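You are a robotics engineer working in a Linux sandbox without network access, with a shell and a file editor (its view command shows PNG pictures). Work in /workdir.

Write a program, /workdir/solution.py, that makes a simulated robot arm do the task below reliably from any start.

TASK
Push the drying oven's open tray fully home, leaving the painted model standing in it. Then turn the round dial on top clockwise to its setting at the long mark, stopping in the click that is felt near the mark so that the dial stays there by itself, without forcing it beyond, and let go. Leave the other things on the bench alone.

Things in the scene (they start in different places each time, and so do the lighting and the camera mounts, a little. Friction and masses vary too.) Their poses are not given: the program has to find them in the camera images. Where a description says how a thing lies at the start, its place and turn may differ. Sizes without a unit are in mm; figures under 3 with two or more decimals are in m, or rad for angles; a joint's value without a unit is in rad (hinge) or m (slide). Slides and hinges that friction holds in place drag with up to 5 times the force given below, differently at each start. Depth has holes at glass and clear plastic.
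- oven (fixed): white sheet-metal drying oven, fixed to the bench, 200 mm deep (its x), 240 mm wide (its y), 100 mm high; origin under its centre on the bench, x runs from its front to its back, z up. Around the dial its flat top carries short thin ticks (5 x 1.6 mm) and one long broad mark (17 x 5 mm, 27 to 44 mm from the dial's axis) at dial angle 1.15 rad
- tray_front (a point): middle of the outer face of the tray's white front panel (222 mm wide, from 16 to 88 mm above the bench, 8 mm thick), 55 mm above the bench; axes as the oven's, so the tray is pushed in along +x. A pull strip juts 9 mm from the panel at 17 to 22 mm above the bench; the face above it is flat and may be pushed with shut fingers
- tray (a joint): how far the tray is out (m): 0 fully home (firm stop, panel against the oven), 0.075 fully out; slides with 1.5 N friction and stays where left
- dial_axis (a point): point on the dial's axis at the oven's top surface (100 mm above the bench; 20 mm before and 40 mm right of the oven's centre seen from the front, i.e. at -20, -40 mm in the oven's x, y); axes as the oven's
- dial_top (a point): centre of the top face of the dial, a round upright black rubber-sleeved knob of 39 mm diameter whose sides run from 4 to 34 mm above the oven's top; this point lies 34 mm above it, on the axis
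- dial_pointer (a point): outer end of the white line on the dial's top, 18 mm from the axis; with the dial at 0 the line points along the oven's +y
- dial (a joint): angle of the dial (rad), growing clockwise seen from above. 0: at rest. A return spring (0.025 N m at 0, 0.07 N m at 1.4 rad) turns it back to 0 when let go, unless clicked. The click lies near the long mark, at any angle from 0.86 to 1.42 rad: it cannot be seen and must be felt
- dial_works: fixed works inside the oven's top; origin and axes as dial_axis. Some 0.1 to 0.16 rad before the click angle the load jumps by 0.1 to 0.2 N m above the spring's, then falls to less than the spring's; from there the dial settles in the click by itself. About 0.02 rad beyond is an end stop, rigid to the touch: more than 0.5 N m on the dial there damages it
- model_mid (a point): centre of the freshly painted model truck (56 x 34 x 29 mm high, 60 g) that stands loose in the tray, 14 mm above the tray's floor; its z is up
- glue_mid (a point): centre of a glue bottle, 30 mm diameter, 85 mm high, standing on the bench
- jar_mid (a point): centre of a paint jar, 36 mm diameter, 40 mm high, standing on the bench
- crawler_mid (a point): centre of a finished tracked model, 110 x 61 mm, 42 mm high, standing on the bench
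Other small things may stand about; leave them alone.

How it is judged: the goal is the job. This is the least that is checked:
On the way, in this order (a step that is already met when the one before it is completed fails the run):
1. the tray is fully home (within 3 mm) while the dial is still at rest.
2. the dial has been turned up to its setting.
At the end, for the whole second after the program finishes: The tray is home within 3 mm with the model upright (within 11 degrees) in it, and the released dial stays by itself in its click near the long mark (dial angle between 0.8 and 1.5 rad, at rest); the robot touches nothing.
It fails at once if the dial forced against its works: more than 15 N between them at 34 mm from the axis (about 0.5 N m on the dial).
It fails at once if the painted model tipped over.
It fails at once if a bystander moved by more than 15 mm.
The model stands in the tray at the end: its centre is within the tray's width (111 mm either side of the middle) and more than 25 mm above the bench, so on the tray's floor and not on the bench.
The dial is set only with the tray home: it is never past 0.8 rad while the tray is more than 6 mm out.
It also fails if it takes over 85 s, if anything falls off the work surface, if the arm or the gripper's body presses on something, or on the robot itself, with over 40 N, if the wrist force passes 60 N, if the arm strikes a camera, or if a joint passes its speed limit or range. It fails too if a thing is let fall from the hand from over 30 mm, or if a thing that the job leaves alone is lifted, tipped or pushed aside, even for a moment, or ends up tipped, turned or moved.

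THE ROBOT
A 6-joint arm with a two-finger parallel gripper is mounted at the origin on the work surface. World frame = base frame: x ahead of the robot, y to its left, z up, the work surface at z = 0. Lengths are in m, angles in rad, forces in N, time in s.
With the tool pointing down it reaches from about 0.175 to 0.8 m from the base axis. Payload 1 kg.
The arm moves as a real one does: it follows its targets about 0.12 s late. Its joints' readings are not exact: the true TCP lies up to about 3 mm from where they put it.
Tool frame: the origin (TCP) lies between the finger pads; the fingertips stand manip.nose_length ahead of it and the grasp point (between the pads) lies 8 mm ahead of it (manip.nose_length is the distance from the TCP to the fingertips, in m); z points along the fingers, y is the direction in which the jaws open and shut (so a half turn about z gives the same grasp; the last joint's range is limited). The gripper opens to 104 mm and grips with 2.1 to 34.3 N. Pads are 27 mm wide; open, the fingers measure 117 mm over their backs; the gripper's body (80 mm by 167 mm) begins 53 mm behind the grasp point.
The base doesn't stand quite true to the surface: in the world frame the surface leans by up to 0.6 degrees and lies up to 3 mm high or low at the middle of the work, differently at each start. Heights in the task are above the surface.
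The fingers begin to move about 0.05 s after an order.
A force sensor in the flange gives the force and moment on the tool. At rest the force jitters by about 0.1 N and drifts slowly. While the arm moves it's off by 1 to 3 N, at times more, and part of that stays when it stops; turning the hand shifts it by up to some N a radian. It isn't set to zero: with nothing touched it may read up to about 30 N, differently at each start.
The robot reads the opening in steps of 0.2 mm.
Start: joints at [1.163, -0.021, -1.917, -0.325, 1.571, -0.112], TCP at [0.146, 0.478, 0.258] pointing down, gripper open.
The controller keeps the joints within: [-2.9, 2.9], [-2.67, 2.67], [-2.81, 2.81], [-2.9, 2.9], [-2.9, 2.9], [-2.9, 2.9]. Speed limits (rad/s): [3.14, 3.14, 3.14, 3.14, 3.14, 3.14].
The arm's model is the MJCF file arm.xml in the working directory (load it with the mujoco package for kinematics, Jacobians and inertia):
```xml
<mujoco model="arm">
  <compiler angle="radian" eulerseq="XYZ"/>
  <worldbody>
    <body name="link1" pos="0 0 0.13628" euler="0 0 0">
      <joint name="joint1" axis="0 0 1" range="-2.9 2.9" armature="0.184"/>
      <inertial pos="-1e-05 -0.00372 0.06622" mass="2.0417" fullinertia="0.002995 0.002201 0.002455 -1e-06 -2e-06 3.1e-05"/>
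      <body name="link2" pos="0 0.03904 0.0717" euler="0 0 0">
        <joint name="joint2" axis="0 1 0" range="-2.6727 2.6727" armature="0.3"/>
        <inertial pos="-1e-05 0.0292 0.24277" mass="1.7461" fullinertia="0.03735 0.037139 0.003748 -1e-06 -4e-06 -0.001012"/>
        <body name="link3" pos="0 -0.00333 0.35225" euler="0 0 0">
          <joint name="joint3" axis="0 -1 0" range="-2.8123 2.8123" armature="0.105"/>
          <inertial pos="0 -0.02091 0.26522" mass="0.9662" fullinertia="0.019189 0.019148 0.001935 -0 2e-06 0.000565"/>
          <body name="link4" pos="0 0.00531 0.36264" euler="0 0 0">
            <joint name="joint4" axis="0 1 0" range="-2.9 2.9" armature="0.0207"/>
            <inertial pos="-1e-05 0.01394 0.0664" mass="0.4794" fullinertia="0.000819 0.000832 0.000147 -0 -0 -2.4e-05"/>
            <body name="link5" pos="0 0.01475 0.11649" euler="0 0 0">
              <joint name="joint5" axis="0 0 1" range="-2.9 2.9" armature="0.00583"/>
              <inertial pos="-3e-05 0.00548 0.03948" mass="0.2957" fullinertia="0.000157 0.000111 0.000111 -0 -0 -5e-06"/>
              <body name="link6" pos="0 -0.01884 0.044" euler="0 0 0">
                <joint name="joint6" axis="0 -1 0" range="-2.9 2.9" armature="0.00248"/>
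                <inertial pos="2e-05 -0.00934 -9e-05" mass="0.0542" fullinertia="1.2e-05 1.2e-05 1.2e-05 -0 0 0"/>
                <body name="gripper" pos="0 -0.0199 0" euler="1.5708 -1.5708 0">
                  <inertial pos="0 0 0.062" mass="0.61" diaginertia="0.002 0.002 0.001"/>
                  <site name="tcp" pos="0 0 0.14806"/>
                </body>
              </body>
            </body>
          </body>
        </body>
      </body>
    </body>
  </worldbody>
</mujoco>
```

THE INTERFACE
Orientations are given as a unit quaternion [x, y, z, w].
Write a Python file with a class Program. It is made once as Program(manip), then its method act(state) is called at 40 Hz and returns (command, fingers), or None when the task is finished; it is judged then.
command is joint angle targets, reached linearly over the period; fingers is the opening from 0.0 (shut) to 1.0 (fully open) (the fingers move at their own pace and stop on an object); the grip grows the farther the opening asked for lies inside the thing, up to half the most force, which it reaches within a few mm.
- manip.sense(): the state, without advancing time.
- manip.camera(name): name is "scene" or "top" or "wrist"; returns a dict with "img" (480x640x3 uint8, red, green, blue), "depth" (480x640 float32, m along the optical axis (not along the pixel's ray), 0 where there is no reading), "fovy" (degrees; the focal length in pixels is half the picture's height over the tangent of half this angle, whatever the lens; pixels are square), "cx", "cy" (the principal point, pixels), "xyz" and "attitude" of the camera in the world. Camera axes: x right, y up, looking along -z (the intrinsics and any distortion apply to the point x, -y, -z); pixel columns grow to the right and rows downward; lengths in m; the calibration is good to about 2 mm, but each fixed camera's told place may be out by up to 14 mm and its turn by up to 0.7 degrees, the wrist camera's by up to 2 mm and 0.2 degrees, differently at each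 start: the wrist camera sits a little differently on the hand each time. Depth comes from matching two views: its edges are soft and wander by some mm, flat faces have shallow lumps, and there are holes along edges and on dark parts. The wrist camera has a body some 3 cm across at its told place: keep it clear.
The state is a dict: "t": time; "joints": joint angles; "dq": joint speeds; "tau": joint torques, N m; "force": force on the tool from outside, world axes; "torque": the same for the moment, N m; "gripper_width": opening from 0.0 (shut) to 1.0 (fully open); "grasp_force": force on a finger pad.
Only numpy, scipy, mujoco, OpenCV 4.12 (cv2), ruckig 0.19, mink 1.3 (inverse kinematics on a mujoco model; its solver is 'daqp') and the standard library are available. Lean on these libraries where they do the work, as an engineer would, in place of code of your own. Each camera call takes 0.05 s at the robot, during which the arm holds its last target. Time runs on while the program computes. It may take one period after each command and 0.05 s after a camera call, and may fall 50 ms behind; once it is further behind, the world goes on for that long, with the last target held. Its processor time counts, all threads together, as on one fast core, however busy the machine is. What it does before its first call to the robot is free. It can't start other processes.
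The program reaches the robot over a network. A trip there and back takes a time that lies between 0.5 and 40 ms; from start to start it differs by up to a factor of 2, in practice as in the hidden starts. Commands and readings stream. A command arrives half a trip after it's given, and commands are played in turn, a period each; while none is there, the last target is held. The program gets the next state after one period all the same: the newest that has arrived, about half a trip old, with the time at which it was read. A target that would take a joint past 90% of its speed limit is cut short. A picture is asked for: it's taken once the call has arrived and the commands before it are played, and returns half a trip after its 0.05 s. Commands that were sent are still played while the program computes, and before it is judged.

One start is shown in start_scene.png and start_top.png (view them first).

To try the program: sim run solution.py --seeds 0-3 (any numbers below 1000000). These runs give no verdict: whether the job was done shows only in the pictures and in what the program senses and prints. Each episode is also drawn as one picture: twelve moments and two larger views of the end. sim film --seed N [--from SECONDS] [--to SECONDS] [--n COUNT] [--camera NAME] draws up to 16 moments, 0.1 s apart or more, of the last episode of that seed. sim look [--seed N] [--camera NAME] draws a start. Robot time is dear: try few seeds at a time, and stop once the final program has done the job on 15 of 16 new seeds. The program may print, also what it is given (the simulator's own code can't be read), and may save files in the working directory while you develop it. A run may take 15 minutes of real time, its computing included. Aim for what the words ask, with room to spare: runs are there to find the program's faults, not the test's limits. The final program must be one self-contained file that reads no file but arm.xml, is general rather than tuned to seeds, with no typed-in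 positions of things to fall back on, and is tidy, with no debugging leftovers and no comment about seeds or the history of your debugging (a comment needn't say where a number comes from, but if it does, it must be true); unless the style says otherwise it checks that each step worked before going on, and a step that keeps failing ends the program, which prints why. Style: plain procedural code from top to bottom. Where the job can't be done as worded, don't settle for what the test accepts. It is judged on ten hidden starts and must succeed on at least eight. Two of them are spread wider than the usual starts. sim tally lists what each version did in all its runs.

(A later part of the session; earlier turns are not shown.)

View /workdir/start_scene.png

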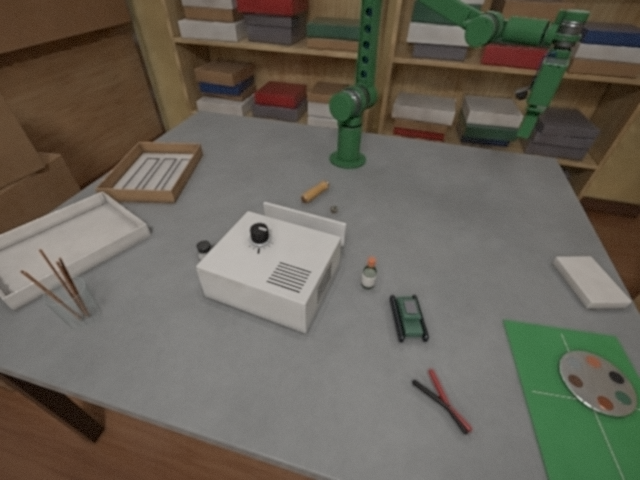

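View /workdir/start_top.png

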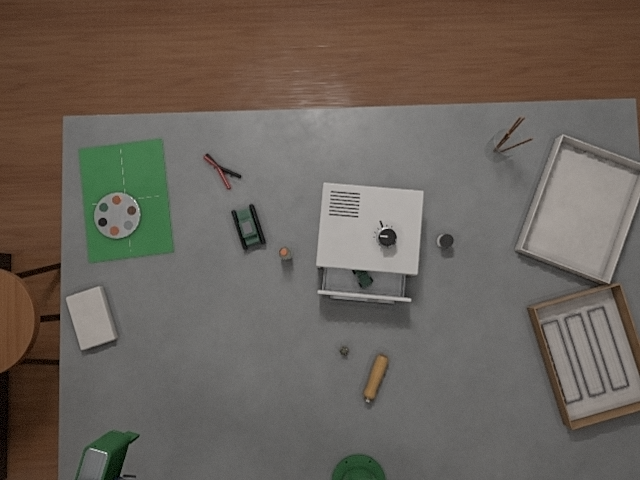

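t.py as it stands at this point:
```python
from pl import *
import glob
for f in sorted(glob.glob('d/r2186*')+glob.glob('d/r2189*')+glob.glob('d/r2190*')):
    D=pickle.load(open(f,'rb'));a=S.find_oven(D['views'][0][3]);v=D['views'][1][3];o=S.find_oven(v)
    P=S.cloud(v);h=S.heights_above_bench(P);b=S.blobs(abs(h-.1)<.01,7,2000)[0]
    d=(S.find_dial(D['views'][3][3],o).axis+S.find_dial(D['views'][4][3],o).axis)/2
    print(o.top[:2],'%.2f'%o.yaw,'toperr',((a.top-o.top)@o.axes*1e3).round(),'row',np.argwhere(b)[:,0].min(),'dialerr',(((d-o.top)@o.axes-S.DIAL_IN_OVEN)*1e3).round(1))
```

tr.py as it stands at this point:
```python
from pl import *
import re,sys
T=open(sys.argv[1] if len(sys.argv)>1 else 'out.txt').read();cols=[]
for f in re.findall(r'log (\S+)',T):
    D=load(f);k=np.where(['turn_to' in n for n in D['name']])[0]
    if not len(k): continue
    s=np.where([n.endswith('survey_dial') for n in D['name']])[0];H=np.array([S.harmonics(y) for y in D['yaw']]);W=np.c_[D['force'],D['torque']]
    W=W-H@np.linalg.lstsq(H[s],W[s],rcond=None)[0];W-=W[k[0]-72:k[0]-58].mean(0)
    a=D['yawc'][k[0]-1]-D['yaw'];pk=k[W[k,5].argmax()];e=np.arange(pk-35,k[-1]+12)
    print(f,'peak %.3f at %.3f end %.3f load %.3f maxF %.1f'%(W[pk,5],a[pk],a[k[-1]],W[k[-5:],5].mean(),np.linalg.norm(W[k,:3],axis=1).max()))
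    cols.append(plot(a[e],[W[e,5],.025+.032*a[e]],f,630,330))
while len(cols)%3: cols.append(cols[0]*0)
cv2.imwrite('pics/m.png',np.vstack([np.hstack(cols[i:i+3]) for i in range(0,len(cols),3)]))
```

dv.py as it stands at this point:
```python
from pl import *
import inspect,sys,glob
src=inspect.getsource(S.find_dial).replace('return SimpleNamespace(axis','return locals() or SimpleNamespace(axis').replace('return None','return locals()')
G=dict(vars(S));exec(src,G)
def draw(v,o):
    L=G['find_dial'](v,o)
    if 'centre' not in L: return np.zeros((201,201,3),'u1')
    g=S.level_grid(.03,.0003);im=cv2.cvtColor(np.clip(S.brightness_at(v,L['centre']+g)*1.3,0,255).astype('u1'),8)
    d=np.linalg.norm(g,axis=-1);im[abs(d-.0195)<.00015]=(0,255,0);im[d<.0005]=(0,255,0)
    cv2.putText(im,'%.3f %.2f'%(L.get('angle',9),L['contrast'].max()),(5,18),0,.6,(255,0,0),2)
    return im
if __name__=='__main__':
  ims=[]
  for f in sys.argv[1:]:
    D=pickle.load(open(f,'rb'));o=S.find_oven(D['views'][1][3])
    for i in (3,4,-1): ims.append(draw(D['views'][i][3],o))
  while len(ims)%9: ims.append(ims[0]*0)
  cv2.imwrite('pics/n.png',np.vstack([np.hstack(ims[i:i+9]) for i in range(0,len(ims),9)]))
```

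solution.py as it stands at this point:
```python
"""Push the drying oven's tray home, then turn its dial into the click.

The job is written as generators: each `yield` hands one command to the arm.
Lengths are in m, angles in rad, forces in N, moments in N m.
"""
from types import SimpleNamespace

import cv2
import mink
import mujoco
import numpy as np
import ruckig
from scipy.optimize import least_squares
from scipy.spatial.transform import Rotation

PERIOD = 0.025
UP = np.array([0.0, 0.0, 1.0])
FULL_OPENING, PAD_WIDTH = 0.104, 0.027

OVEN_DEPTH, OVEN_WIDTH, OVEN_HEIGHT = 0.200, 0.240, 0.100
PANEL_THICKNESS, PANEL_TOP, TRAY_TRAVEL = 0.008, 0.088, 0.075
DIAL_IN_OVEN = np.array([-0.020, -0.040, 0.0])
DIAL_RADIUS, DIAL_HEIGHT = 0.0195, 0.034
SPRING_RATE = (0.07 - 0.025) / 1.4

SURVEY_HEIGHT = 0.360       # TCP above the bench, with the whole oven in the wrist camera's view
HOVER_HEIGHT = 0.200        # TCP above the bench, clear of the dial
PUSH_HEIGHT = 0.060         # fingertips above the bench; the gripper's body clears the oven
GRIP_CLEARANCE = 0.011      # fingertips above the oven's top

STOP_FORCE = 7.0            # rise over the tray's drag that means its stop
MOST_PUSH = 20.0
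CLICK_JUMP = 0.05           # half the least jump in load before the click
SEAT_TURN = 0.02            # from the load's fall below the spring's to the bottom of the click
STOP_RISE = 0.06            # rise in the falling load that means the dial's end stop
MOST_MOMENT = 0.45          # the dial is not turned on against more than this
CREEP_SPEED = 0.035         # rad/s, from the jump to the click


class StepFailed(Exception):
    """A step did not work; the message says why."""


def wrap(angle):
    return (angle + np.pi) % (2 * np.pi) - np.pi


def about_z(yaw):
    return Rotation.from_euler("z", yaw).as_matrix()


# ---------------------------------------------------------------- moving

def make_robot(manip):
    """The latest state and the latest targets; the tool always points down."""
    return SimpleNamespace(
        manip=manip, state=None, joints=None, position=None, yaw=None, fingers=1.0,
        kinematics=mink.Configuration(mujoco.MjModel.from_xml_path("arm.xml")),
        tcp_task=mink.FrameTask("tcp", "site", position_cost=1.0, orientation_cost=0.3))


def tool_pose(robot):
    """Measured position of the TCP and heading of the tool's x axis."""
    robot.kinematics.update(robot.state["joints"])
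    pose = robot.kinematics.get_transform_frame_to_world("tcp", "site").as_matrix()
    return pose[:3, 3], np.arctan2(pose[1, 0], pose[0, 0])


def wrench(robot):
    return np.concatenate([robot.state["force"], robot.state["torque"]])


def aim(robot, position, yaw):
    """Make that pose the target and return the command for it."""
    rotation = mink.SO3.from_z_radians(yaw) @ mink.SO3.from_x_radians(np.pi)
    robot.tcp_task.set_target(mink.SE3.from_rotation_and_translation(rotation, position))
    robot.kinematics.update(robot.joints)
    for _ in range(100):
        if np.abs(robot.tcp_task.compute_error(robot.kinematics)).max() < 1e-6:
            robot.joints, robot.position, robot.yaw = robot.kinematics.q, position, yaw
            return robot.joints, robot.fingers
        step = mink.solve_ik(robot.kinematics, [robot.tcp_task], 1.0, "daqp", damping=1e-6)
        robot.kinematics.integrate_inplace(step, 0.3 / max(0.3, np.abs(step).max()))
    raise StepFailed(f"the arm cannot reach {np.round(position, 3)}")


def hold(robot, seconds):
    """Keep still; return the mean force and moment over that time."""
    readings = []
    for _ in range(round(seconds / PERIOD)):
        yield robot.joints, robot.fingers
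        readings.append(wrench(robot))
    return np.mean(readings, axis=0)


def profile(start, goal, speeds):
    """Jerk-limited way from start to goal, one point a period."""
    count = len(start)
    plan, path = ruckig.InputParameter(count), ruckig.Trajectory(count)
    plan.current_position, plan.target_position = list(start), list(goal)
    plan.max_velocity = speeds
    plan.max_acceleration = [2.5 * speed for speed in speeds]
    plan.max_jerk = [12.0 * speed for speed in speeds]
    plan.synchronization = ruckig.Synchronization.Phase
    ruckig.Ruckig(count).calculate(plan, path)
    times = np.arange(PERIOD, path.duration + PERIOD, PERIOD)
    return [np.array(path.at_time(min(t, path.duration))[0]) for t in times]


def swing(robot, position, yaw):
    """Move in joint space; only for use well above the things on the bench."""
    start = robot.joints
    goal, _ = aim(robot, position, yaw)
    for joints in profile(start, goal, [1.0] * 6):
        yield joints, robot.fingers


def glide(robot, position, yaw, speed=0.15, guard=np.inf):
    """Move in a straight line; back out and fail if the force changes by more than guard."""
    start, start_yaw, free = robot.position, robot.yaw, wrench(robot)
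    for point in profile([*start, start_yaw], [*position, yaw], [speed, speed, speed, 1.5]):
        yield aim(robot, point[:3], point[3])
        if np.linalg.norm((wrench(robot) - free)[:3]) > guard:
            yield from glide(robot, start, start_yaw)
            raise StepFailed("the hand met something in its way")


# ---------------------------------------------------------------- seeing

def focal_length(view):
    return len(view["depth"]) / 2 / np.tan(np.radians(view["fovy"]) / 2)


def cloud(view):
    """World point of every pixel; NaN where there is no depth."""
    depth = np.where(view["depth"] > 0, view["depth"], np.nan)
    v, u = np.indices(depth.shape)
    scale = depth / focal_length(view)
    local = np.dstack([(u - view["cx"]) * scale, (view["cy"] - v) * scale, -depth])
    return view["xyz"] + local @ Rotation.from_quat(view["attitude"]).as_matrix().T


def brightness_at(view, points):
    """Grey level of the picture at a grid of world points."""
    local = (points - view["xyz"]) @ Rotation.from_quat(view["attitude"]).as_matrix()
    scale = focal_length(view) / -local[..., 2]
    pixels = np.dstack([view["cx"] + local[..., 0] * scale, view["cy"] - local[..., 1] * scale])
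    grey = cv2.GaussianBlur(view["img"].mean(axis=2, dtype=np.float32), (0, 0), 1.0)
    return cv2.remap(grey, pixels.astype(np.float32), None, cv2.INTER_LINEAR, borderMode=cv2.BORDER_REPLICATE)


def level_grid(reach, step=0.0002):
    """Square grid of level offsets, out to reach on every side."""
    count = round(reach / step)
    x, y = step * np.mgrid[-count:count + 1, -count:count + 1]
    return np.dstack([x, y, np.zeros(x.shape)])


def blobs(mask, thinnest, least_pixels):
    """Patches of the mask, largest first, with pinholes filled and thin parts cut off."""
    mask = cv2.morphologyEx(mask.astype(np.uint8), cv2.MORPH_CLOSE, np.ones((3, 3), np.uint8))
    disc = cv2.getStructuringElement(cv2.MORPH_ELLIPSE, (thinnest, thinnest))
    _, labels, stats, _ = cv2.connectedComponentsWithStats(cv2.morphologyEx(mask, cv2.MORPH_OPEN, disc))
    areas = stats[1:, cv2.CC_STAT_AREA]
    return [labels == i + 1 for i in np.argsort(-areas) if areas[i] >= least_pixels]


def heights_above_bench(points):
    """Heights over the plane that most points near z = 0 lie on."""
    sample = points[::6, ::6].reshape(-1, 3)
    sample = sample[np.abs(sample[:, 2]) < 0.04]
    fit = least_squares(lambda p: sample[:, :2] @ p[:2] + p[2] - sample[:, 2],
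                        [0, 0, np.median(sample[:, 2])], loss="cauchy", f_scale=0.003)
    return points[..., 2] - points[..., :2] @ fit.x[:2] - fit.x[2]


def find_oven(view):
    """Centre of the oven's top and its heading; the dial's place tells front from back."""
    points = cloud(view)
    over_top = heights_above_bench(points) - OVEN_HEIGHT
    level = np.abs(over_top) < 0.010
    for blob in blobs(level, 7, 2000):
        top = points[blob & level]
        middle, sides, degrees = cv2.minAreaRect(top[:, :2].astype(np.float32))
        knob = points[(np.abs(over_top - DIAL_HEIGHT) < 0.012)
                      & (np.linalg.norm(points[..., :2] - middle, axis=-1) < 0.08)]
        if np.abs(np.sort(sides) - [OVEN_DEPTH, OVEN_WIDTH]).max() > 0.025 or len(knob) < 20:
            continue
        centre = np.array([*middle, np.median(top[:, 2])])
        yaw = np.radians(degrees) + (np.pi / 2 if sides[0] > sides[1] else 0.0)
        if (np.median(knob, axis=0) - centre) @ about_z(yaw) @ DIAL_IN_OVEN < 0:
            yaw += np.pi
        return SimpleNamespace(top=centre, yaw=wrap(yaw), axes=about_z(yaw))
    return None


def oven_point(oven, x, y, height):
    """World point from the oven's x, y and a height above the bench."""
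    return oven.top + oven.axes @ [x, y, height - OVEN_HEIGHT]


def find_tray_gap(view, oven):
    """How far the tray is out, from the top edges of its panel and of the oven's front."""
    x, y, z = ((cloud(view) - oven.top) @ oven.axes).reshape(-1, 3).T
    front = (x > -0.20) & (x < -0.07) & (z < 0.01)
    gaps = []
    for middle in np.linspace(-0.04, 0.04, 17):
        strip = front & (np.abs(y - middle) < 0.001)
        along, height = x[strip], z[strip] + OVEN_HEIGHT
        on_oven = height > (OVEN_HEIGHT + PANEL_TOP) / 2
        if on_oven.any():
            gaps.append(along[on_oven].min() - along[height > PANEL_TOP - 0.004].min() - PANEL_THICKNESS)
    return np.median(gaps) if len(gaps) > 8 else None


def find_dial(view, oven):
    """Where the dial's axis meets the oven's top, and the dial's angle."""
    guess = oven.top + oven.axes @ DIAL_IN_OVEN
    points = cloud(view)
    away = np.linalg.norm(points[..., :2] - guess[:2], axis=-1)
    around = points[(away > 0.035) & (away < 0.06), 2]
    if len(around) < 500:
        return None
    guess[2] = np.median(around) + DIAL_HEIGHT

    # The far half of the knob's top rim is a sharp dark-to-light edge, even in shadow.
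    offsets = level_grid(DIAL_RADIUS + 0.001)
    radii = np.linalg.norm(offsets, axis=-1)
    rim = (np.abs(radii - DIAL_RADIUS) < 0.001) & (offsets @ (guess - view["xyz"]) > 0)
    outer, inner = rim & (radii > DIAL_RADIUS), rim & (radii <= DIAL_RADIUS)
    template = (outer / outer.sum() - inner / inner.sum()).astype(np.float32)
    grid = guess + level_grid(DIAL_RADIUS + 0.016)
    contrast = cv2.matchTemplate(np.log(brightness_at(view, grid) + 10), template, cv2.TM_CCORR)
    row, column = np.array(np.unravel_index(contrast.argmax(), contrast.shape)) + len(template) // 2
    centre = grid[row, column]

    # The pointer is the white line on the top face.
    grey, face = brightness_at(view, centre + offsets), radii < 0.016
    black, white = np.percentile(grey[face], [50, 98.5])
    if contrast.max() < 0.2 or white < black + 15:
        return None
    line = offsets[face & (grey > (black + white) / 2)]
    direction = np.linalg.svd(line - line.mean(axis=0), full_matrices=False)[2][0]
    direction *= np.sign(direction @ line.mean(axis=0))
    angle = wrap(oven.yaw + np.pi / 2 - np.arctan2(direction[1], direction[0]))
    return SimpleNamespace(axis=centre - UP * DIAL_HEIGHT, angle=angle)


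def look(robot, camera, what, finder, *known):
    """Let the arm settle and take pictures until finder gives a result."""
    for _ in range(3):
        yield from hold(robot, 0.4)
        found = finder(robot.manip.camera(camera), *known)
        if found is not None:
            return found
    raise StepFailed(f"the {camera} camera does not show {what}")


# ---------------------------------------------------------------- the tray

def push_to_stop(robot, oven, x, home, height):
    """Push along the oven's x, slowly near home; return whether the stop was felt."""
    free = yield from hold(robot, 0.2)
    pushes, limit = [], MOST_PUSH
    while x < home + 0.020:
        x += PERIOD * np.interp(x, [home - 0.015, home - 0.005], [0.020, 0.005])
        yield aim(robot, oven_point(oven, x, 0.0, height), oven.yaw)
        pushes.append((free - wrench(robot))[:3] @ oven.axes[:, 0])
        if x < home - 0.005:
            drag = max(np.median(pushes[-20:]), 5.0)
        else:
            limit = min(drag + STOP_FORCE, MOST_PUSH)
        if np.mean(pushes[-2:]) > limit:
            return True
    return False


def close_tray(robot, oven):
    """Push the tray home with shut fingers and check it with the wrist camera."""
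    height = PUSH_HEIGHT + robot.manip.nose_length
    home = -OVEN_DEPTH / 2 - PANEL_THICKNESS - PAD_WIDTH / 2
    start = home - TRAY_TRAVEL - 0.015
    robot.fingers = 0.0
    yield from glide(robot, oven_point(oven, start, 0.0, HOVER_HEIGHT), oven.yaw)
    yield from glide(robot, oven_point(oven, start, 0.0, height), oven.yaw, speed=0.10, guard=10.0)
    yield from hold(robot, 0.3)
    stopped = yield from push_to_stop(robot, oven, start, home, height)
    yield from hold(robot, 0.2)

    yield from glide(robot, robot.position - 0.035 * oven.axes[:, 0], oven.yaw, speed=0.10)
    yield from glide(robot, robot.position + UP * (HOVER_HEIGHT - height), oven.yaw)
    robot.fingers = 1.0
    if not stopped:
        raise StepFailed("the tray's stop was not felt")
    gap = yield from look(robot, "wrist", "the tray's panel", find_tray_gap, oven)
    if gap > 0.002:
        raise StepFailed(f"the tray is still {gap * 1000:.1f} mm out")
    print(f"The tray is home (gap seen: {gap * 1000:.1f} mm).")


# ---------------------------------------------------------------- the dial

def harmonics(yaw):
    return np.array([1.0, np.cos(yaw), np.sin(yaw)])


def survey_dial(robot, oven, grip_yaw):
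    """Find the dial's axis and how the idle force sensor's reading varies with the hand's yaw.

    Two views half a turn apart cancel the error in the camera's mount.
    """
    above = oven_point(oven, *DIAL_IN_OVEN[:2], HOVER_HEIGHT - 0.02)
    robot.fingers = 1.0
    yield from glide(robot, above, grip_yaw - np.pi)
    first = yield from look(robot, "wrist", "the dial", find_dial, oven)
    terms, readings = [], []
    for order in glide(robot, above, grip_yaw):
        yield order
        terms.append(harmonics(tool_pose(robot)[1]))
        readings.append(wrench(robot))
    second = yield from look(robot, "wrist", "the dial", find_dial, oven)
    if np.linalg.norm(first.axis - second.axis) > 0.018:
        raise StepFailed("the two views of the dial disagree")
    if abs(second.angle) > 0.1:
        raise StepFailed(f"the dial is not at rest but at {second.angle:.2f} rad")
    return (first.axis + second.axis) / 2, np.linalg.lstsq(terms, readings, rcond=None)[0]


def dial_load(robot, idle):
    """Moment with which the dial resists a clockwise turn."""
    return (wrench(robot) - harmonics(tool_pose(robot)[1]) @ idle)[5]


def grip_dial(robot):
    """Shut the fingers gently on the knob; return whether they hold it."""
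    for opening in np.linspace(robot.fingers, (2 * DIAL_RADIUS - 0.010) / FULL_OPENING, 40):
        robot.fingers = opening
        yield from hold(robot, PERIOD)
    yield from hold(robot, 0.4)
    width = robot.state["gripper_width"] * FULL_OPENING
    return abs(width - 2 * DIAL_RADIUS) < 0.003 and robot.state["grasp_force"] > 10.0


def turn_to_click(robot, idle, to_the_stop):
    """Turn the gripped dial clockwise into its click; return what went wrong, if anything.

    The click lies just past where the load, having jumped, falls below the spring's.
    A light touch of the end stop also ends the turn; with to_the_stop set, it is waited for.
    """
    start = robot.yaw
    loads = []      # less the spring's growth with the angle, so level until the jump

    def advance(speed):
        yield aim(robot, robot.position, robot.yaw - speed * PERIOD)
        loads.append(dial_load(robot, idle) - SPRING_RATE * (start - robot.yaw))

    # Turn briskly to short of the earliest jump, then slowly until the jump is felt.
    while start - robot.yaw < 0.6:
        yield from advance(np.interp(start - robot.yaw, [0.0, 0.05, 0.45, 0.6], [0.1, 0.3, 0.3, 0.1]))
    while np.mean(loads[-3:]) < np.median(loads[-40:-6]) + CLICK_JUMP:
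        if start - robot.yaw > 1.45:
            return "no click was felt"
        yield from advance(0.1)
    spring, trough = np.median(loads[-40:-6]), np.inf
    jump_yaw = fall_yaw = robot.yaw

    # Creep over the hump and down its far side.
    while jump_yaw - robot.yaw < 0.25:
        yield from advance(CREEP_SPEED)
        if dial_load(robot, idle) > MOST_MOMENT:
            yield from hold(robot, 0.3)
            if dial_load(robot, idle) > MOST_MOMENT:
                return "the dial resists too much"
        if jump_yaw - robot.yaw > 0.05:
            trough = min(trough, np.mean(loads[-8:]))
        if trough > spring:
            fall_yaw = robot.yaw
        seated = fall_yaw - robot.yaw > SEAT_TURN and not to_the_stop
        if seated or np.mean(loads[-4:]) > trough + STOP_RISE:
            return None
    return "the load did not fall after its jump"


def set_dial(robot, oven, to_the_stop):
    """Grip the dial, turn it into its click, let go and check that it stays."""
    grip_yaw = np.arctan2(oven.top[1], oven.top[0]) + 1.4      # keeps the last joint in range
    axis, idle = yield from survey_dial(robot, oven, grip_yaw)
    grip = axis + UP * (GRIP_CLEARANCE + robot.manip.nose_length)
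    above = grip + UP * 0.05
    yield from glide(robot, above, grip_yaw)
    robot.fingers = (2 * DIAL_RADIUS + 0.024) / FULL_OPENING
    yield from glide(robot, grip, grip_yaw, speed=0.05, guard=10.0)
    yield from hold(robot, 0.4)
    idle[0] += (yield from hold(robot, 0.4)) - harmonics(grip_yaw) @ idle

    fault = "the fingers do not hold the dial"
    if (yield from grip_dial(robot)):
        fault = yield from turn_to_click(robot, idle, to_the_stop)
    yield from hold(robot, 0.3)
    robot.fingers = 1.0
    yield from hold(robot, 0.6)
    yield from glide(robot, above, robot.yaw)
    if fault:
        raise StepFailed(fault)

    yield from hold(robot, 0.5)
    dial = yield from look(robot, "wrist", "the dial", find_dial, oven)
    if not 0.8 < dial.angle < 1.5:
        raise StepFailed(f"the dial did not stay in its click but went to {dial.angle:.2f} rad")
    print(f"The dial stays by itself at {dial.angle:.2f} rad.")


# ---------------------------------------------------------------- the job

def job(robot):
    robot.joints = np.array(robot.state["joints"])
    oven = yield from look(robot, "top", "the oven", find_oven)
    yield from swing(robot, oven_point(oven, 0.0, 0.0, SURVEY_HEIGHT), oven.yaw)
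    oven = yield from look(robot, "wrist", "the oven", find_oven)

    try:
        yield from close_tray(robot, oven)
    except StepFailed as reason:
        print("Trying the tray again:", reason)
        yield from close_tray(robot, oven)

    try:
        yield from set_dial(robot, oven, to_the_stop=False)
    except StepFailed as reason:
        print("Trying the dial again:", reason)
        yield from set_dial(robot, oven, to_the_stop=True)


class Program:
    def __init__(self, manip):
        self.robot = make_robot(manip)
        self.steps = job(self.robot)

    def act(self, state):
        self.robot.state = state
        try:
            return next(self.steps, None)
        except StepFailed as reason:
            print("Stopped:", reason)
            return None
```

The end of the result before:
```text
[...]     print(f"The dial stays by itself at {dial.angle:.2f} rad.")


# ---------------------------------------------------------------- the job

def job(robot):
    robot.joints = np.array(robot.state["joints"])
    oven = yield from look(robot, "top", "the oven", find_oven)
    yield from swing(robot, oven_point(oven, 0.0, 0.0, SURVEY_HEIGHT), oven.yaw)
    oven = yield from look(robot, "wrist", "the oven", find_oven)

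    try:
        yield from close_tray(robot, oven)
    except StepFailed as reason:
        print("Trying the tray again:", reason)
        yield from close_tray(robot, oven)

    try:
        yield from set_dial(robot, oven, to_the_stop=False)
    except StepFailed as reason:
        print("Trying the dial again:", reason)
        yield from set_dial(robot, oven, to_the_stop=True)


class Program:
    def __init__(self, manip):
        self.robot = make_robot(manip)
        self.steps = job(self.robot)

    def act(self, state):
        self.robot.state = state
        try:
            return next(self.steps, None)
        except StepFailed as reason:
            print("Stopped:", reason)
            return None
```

```bash
cd /workdir; python - <<'E'
s=open('solution.py').read()
s=s.replace('''HOVER_HEIGHT = 0.200 ''','''SURVEY_REACH = 0.770        # from the base axis; the arm is nearly straight there at that height
HOVER_HEIGHT = 0.200 ''')
s=s.replace('''    yield from swing(robot, oven_point(oven, 0.0, 0.0, SURVEY_HEIGHT), oven.yaw)
''','''    overhead = oven_point(oven, 0.0, 0.0, SURVEY_HEIGHT)
    overhead[:2] *= min(1.0, SURVEY_REACH / np.linalg.norm(overhead[:2]))
    yield from swing(robot, overhead, oven.yaw)
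''')
open('solution.py','w').write(s)
E
cat > t.py <<'E'
from solution import *
import itertools
worst=0;qm=np.zeros(6)
for r,b,yaw in itertools.product((.48,.62,.8),(-.45,0,.45),(-.6,.6)):
    o=SimpleNamespace(top=np.array([r*np.cos(b),r*np.sin(b),.11]),yaw=yaw,axes=about_z(yaw))
    R=make_robot(None);R.joints=np.array([1.163,-.021,-1.917,-.325,1.571,-.112]);R.state=dict(force=np.zeros(3),torque=np.zeros(3))
    p=oven_point(o,0,0,.36);p[:2]*=min(1,.77/r);Q=[c[0] for c in swing(R,p,yaw)];g=b+1.4
    for a in [(-.21,0,.2,yaw),(-.21,0,.079,yaw),(-.12,0,.079,yaw),(-.15,0,.2,yaw),(-.02,-.04,.18,g-np.pi),(-.02,-.04,.18,g),(-.02,-.04,.13,g),(-.02,-.04,.13,g-1.5)]:
        Q+=[c[0] for c in glide(R,oven_point(o,*a[:3]),a[3])]
    Q=np.array(Q);worst=max(worst,abs(np.diff(Q,axis=0)).max()/PERIOD);qm=np.maximum(qm,abs(Q).max(0))
print(worst,qm)
E
python t.py && sim run solution.py --seeds 200-207 > f1.txt; grep -v -e printed f1.txt
```

```text
1.6534319014698795 [1.1629838  1.04750621 2.78421244 0.9015814  1.571      1.66430728]
seed 200: ran (40.33 s, 0.05 s of it while the program computed)
  peaks (forces smoothed over 0.04 s; joint_speed as a share of its limit): {'wrist_N': 16.41, 'joint_speed': 0.48}
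    The tray is home (gap seen: -0.2 mm).
    The dial stays by itself at 1.16 rad.
seed 201: ran (40.56 s)
  peaks (forces smoothed over 0.04 s; joint_speed as a share of its limit): {'wrist_N': 17.71, 'joint_speed': 0.48}
    The tray is home (gap seen: -0.3 mm).
    The dial stays by itself at 1.15 rad.
seed 202: ran (40.99 s)
  peaks (forces smoothed over 0.04 s; joint_speed as a share of its limit): {'wrist_N': 17.9, 'joint_speed': 0.48}
    The tray is home (gap seen: 0.1 mm).
    The dial stays by itself at 1.11 rad.
seed 203: ran (42.46 s)
  peaks (forces smoothed over 0.04 s; joint_speed as a share of its limit): {'wrist_N': 18.46, 'joint_speed': 0.48}
    The tray is home (gap seen: -0.3 mm).
    The dial stays by itself at 1.32 rad.
seed 204: ran (38.71 s)
  peaks (forces smoothed over 0.04 s; joint_speed as a share of its limit): {'wrist_N': 15.31, 'joint_speed': 0.48}
    The tray is home (gap seen: 0.4 mm).
    The dial stays by itself at 0.98 rad.
seed 205: ran (38.13 s)
  peaks (forces smoothed over 0.04 s; joint_speed as a share of its limit): {'wrist_N': 17.89, 'joint_speed': 0.48}
    The tray is home (gap seen: -0.0 mm).
    The dial stays by itself at 0.94 rad.
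seed 206: ran (38.29 s)
  peaks (forces smoothed over 0.04 s; joint_speed as a share of its limit): {'wrist_N': 16.31, 'joint_speed': 0.48}
    The tray is home (gap seen: 0.1 mm).
    The dial stays by itself at 0.94 rad.
seed 207: ran (39.98 s)
  peaks (forces smoothed over 0.04 s; joint_speed as a share of its limit): {'wrist_N': 15.44, 'joint_speed': 0.48}
    The tray is home (gap seen: 0.2 mm).
    The dial stays by itself at 1.12 rad.
seed 200 drawn, picture: /workdir/pics/film_36_200.png
seed 201 drawn, picture: /workdir/pics/film_36_201.png
seed 202 drawn, picture: /workdir/pics/film_36_202.png
seed 203 drawn, picture: /workdir/pics/film_36_203.png
seed 204 drawn, picture: /workdir/pics/film_36_204.png
seed 205 drawn, picture: /workdir/pics/film_36_205.png
seed 206 drawn, picture: /workdir/pics/film_36_206.png
seed 207 drawn, picture: /workdir/pics/film_36_207.png
8 run
```

```bash
cd /workdir; sim run solution.py --seeds 208-215 > f2.txt; grep -v -e printed -e drawn f2.txt; python - <<'E'
import cv2,numpy as np,re
F=re.findall(r'picture: (\S+)',open('f1.txt').read()+open('f2.txt').read())
I=[cv2.imread(f) for f in F]
T=[np.hstack([cv2.resize(i[675:,:600],(300,225)),cv2.resize(i[750:1030,750:1100],(281,225))]) for i in I]
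cv2.imwrite('pics/m.png',np.vstack([np.hstack(T[k:k+4]) for k in range(0,16,4)]))
cv2.imwrite('pics/n.png',np.vstack([np.hstack([np.hstack([i[:225,:300],i[450:675,900:]]) for i in I[k:k+4]]) for k in range(0,16,4)]))
E
sim tally
```

View /workdir/pics/m.png

View /workdir/pics/n.png

```text
seed 208: ran (41.6 s)
  peaks (forces smoothed over 0.04 s; joint_speed as a share of its limit): {'wrist_N': 17.95, 'joint_speed': 0.48}
    The tray is home (gap seen: 0.4 mm).
    The dial stays by itself at 1.29 rad.
seed 209: ran (41.23 s)
  peaks (forces smoothed over 0.04 s; joint_speed as a share of its limit): {'wrist_N': 18.47, 'joint_speed': 0.48}
    The tray is home (gap seen: 0.1 mm).
    The dial stays by itself at 1.26 rad.
seed 210: ran (40.8 s)
  peaks (forces smoothed over 0.04 s; joint_speed as a share of its limit): {'wrist_N': 17.81, 'joint_speed': 0.48}
    The tray is home (gap seen: -0.0 mm).
    The dial stays by itself at 1.16 rad.
seed 211: ran (43.38 s)
  peaks (forces smoothed over 0.04 s; joint_speed as a share of its limit): {'wrist_N': 18.42, 'joint_speed': 0.49}
    The tray is home (gap seen: -0.2 mm).
    The dial stays by itself at 1.39 rad.
seed 212: ran (39.29 s)
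  peaks (forces smoothed over 0.04 s; joint_speed as a share of its limit): {'wrist_N': 15.81, 'joint_speed': 0.5}
    The tray is home (gap seen: -0.2 mm).
    The dial stays by itself at 0.95 rad.
seed 213: ran (42.08 s)
  peaks (forces smoothed over 0.04 s; joint_speed as a share of its limit): {'wrist_N': 19.66, 'joint_speed': 0.48}
    The tray is home (gap seen: 0.6 mm).
    The dial stays by itself at 1.31 rad.
seed 214: ran (42.73 s)
  peaks (forces smoothed over 0.04 s; joint_speed as a share of its limit): {'wrist_N': 18.53, 'joint_speed': 0.49}
    The tray is home (gap seen: 0.2 mm).
    The dial stays by itself at 1.31 rad.
seed 215: ran (38.73 s)
  peaks (forces smoothed over 0.04 s; joint_speed as a share of its limit): {'wrist_N': 15.06, 'joint_speed': 0.5}
    The tray is home (gap seen: 0.0 mm).
    The dial stays by itself at 0.91 rad.
8 run
version 1, probe.py: 2 runs, on seeds 0-1; peak wrist force 0 N, highest fall 0 mm, largest shift of a thing to be left alone 0 mm
version 2, dev.py: 2 runs, on seeds 0-1; peak wrist force 18 N, highest fall 0 mm, largest shift of a thing to be left alone 0 mm
version 3, dev.py: 3 runs, on seeds 2-4; peak wrist force 18 N, highest fall 0 mm, largest shift of a thing to be left alone 0 mm
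version 4, dev.py: 2 runs, on seeds 2-3; peak wrist force 18 N, highest fall 0 mm, largest shift of a thing to be left alone 0 mm
version 5, dev.py: 3 runs, on seeds 3-5; peak wrist force 18 N, highest fall 0 mm, largest shift of a thing to be left alone 0 mm
version 6, dev.py: 6 runs, on seeds 10-15; peak wrist force 19 N, highest fall 0 mm, largest shift of a thing to be left alone 0 mm
version 7, dev.py: 1 runs, on seeds 13; peak wrist force 15 N, highest fall 0 mm, largest shift of a thing to be left alone 0 mm
version 8, dev.py: 1 runs, on seeds 12; peak wrist force 19 N, highest fall 0 mm, largest shift of a thing to be left alone 0 mm
version 9, dev.py: 8 runs, on seeds 100-107; peak wrist force 20 N, highest fall 0 mm, largest shift of a thing to be left alone 0 mm
version 10, solution.py as it stands: 16 runs, on seeds 200-215; peak wrist force 20 N, highest fall 0 mm, largest shift of a thing to be left alone 0 mm
```

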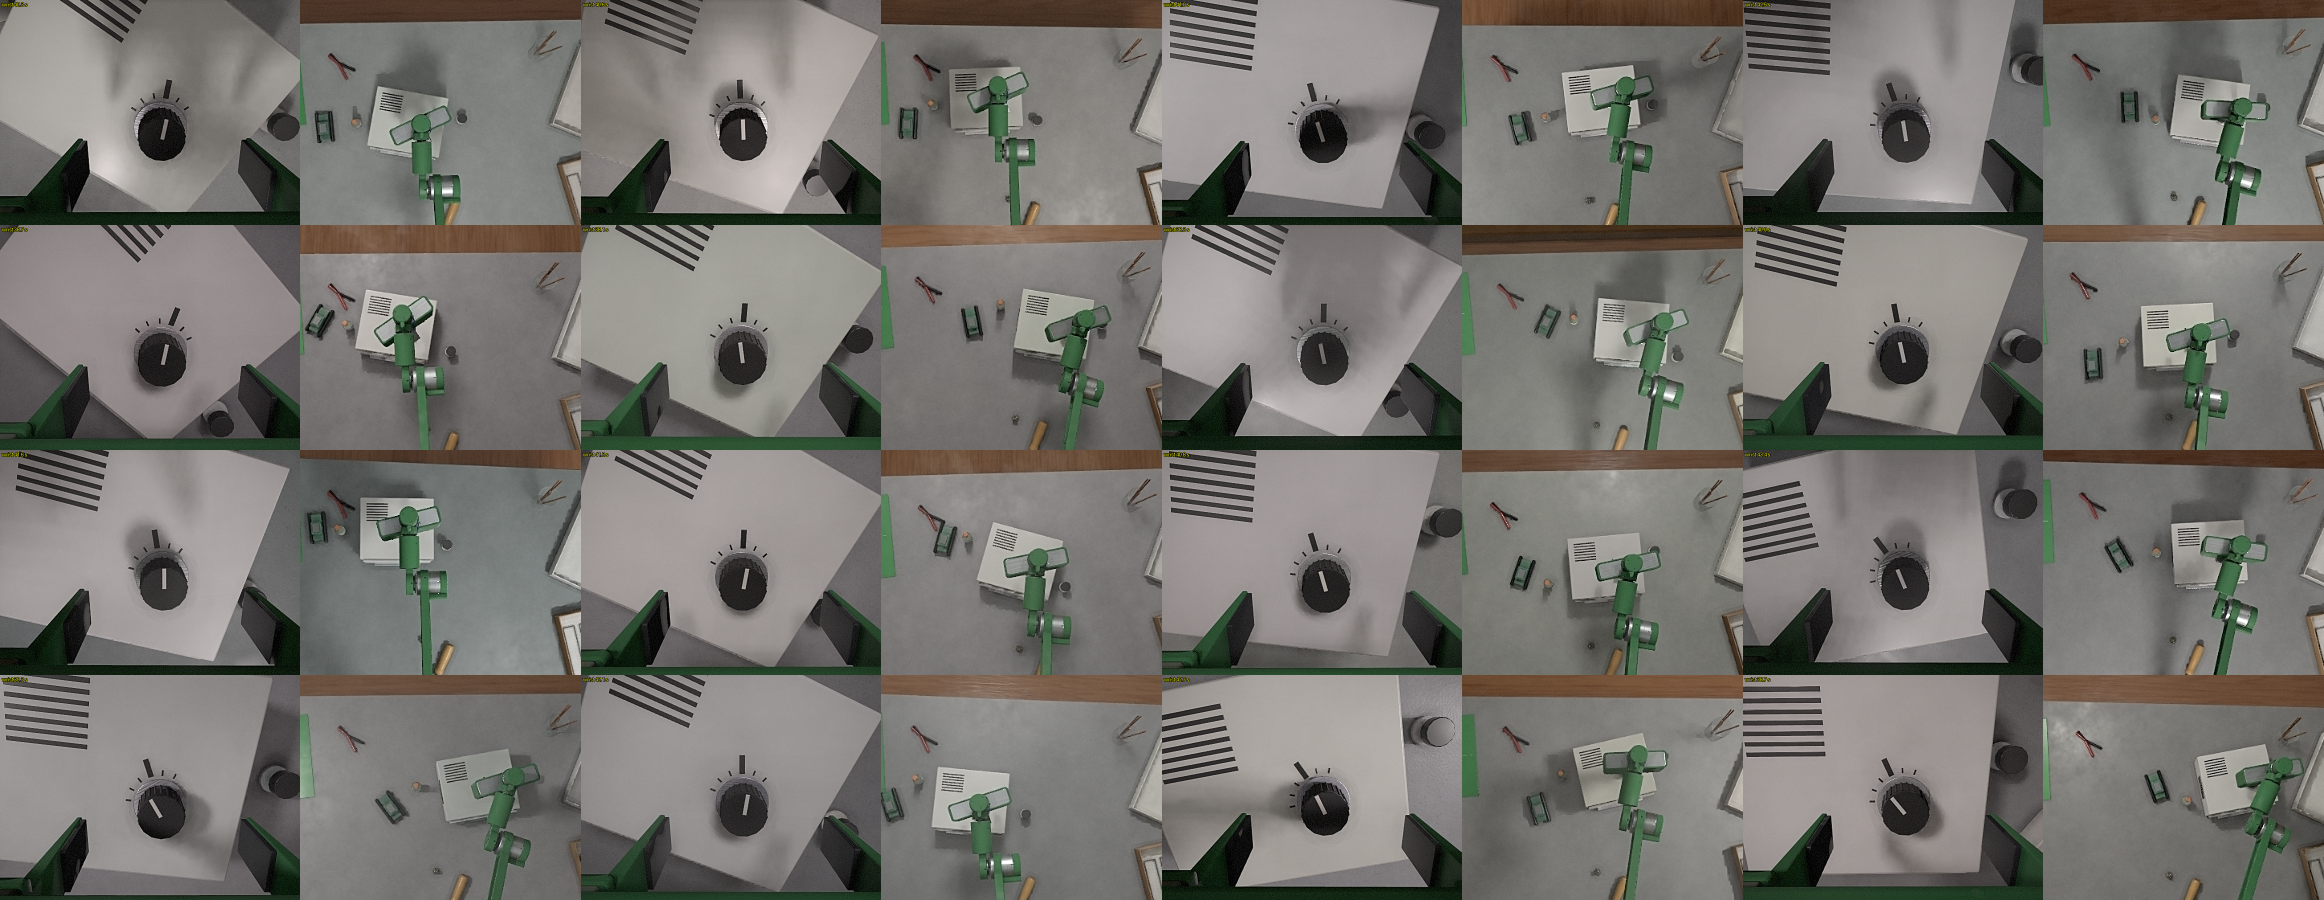

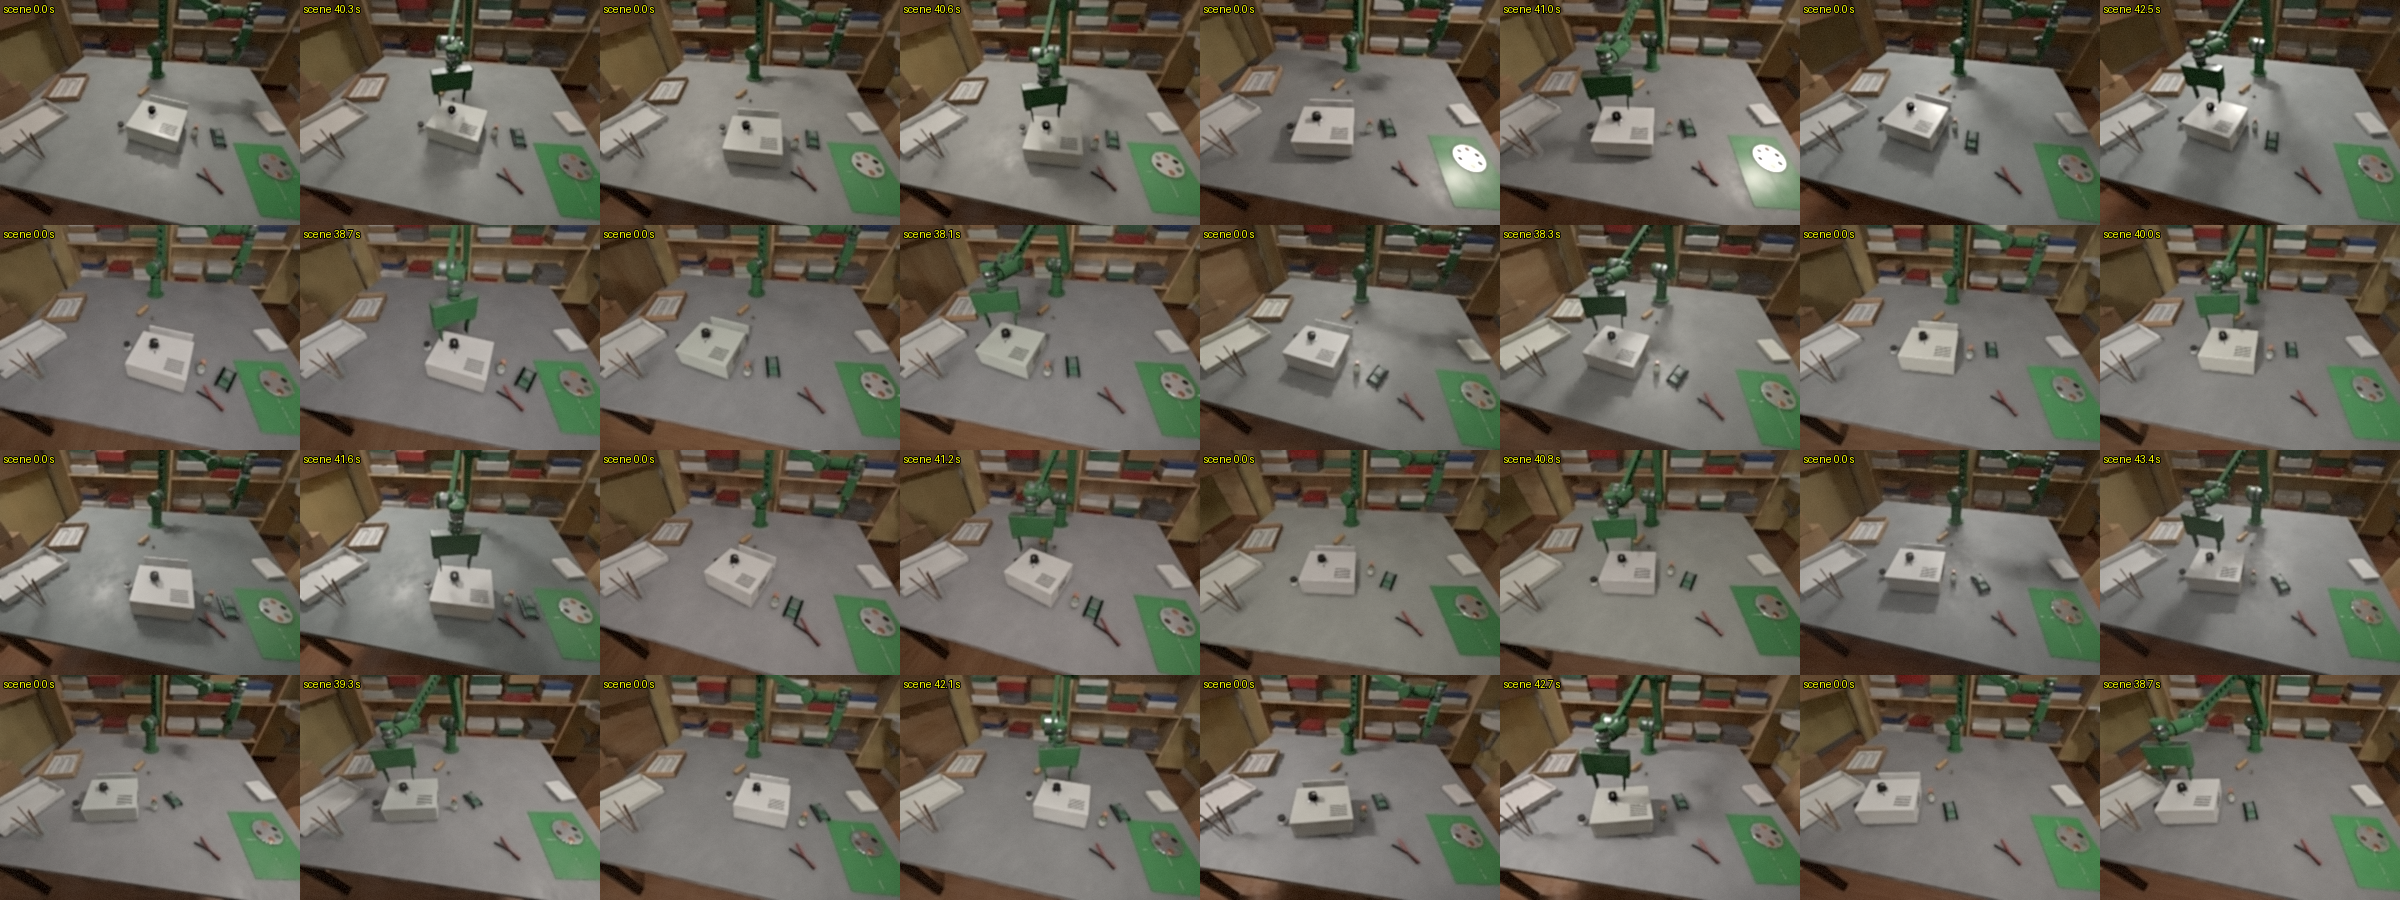

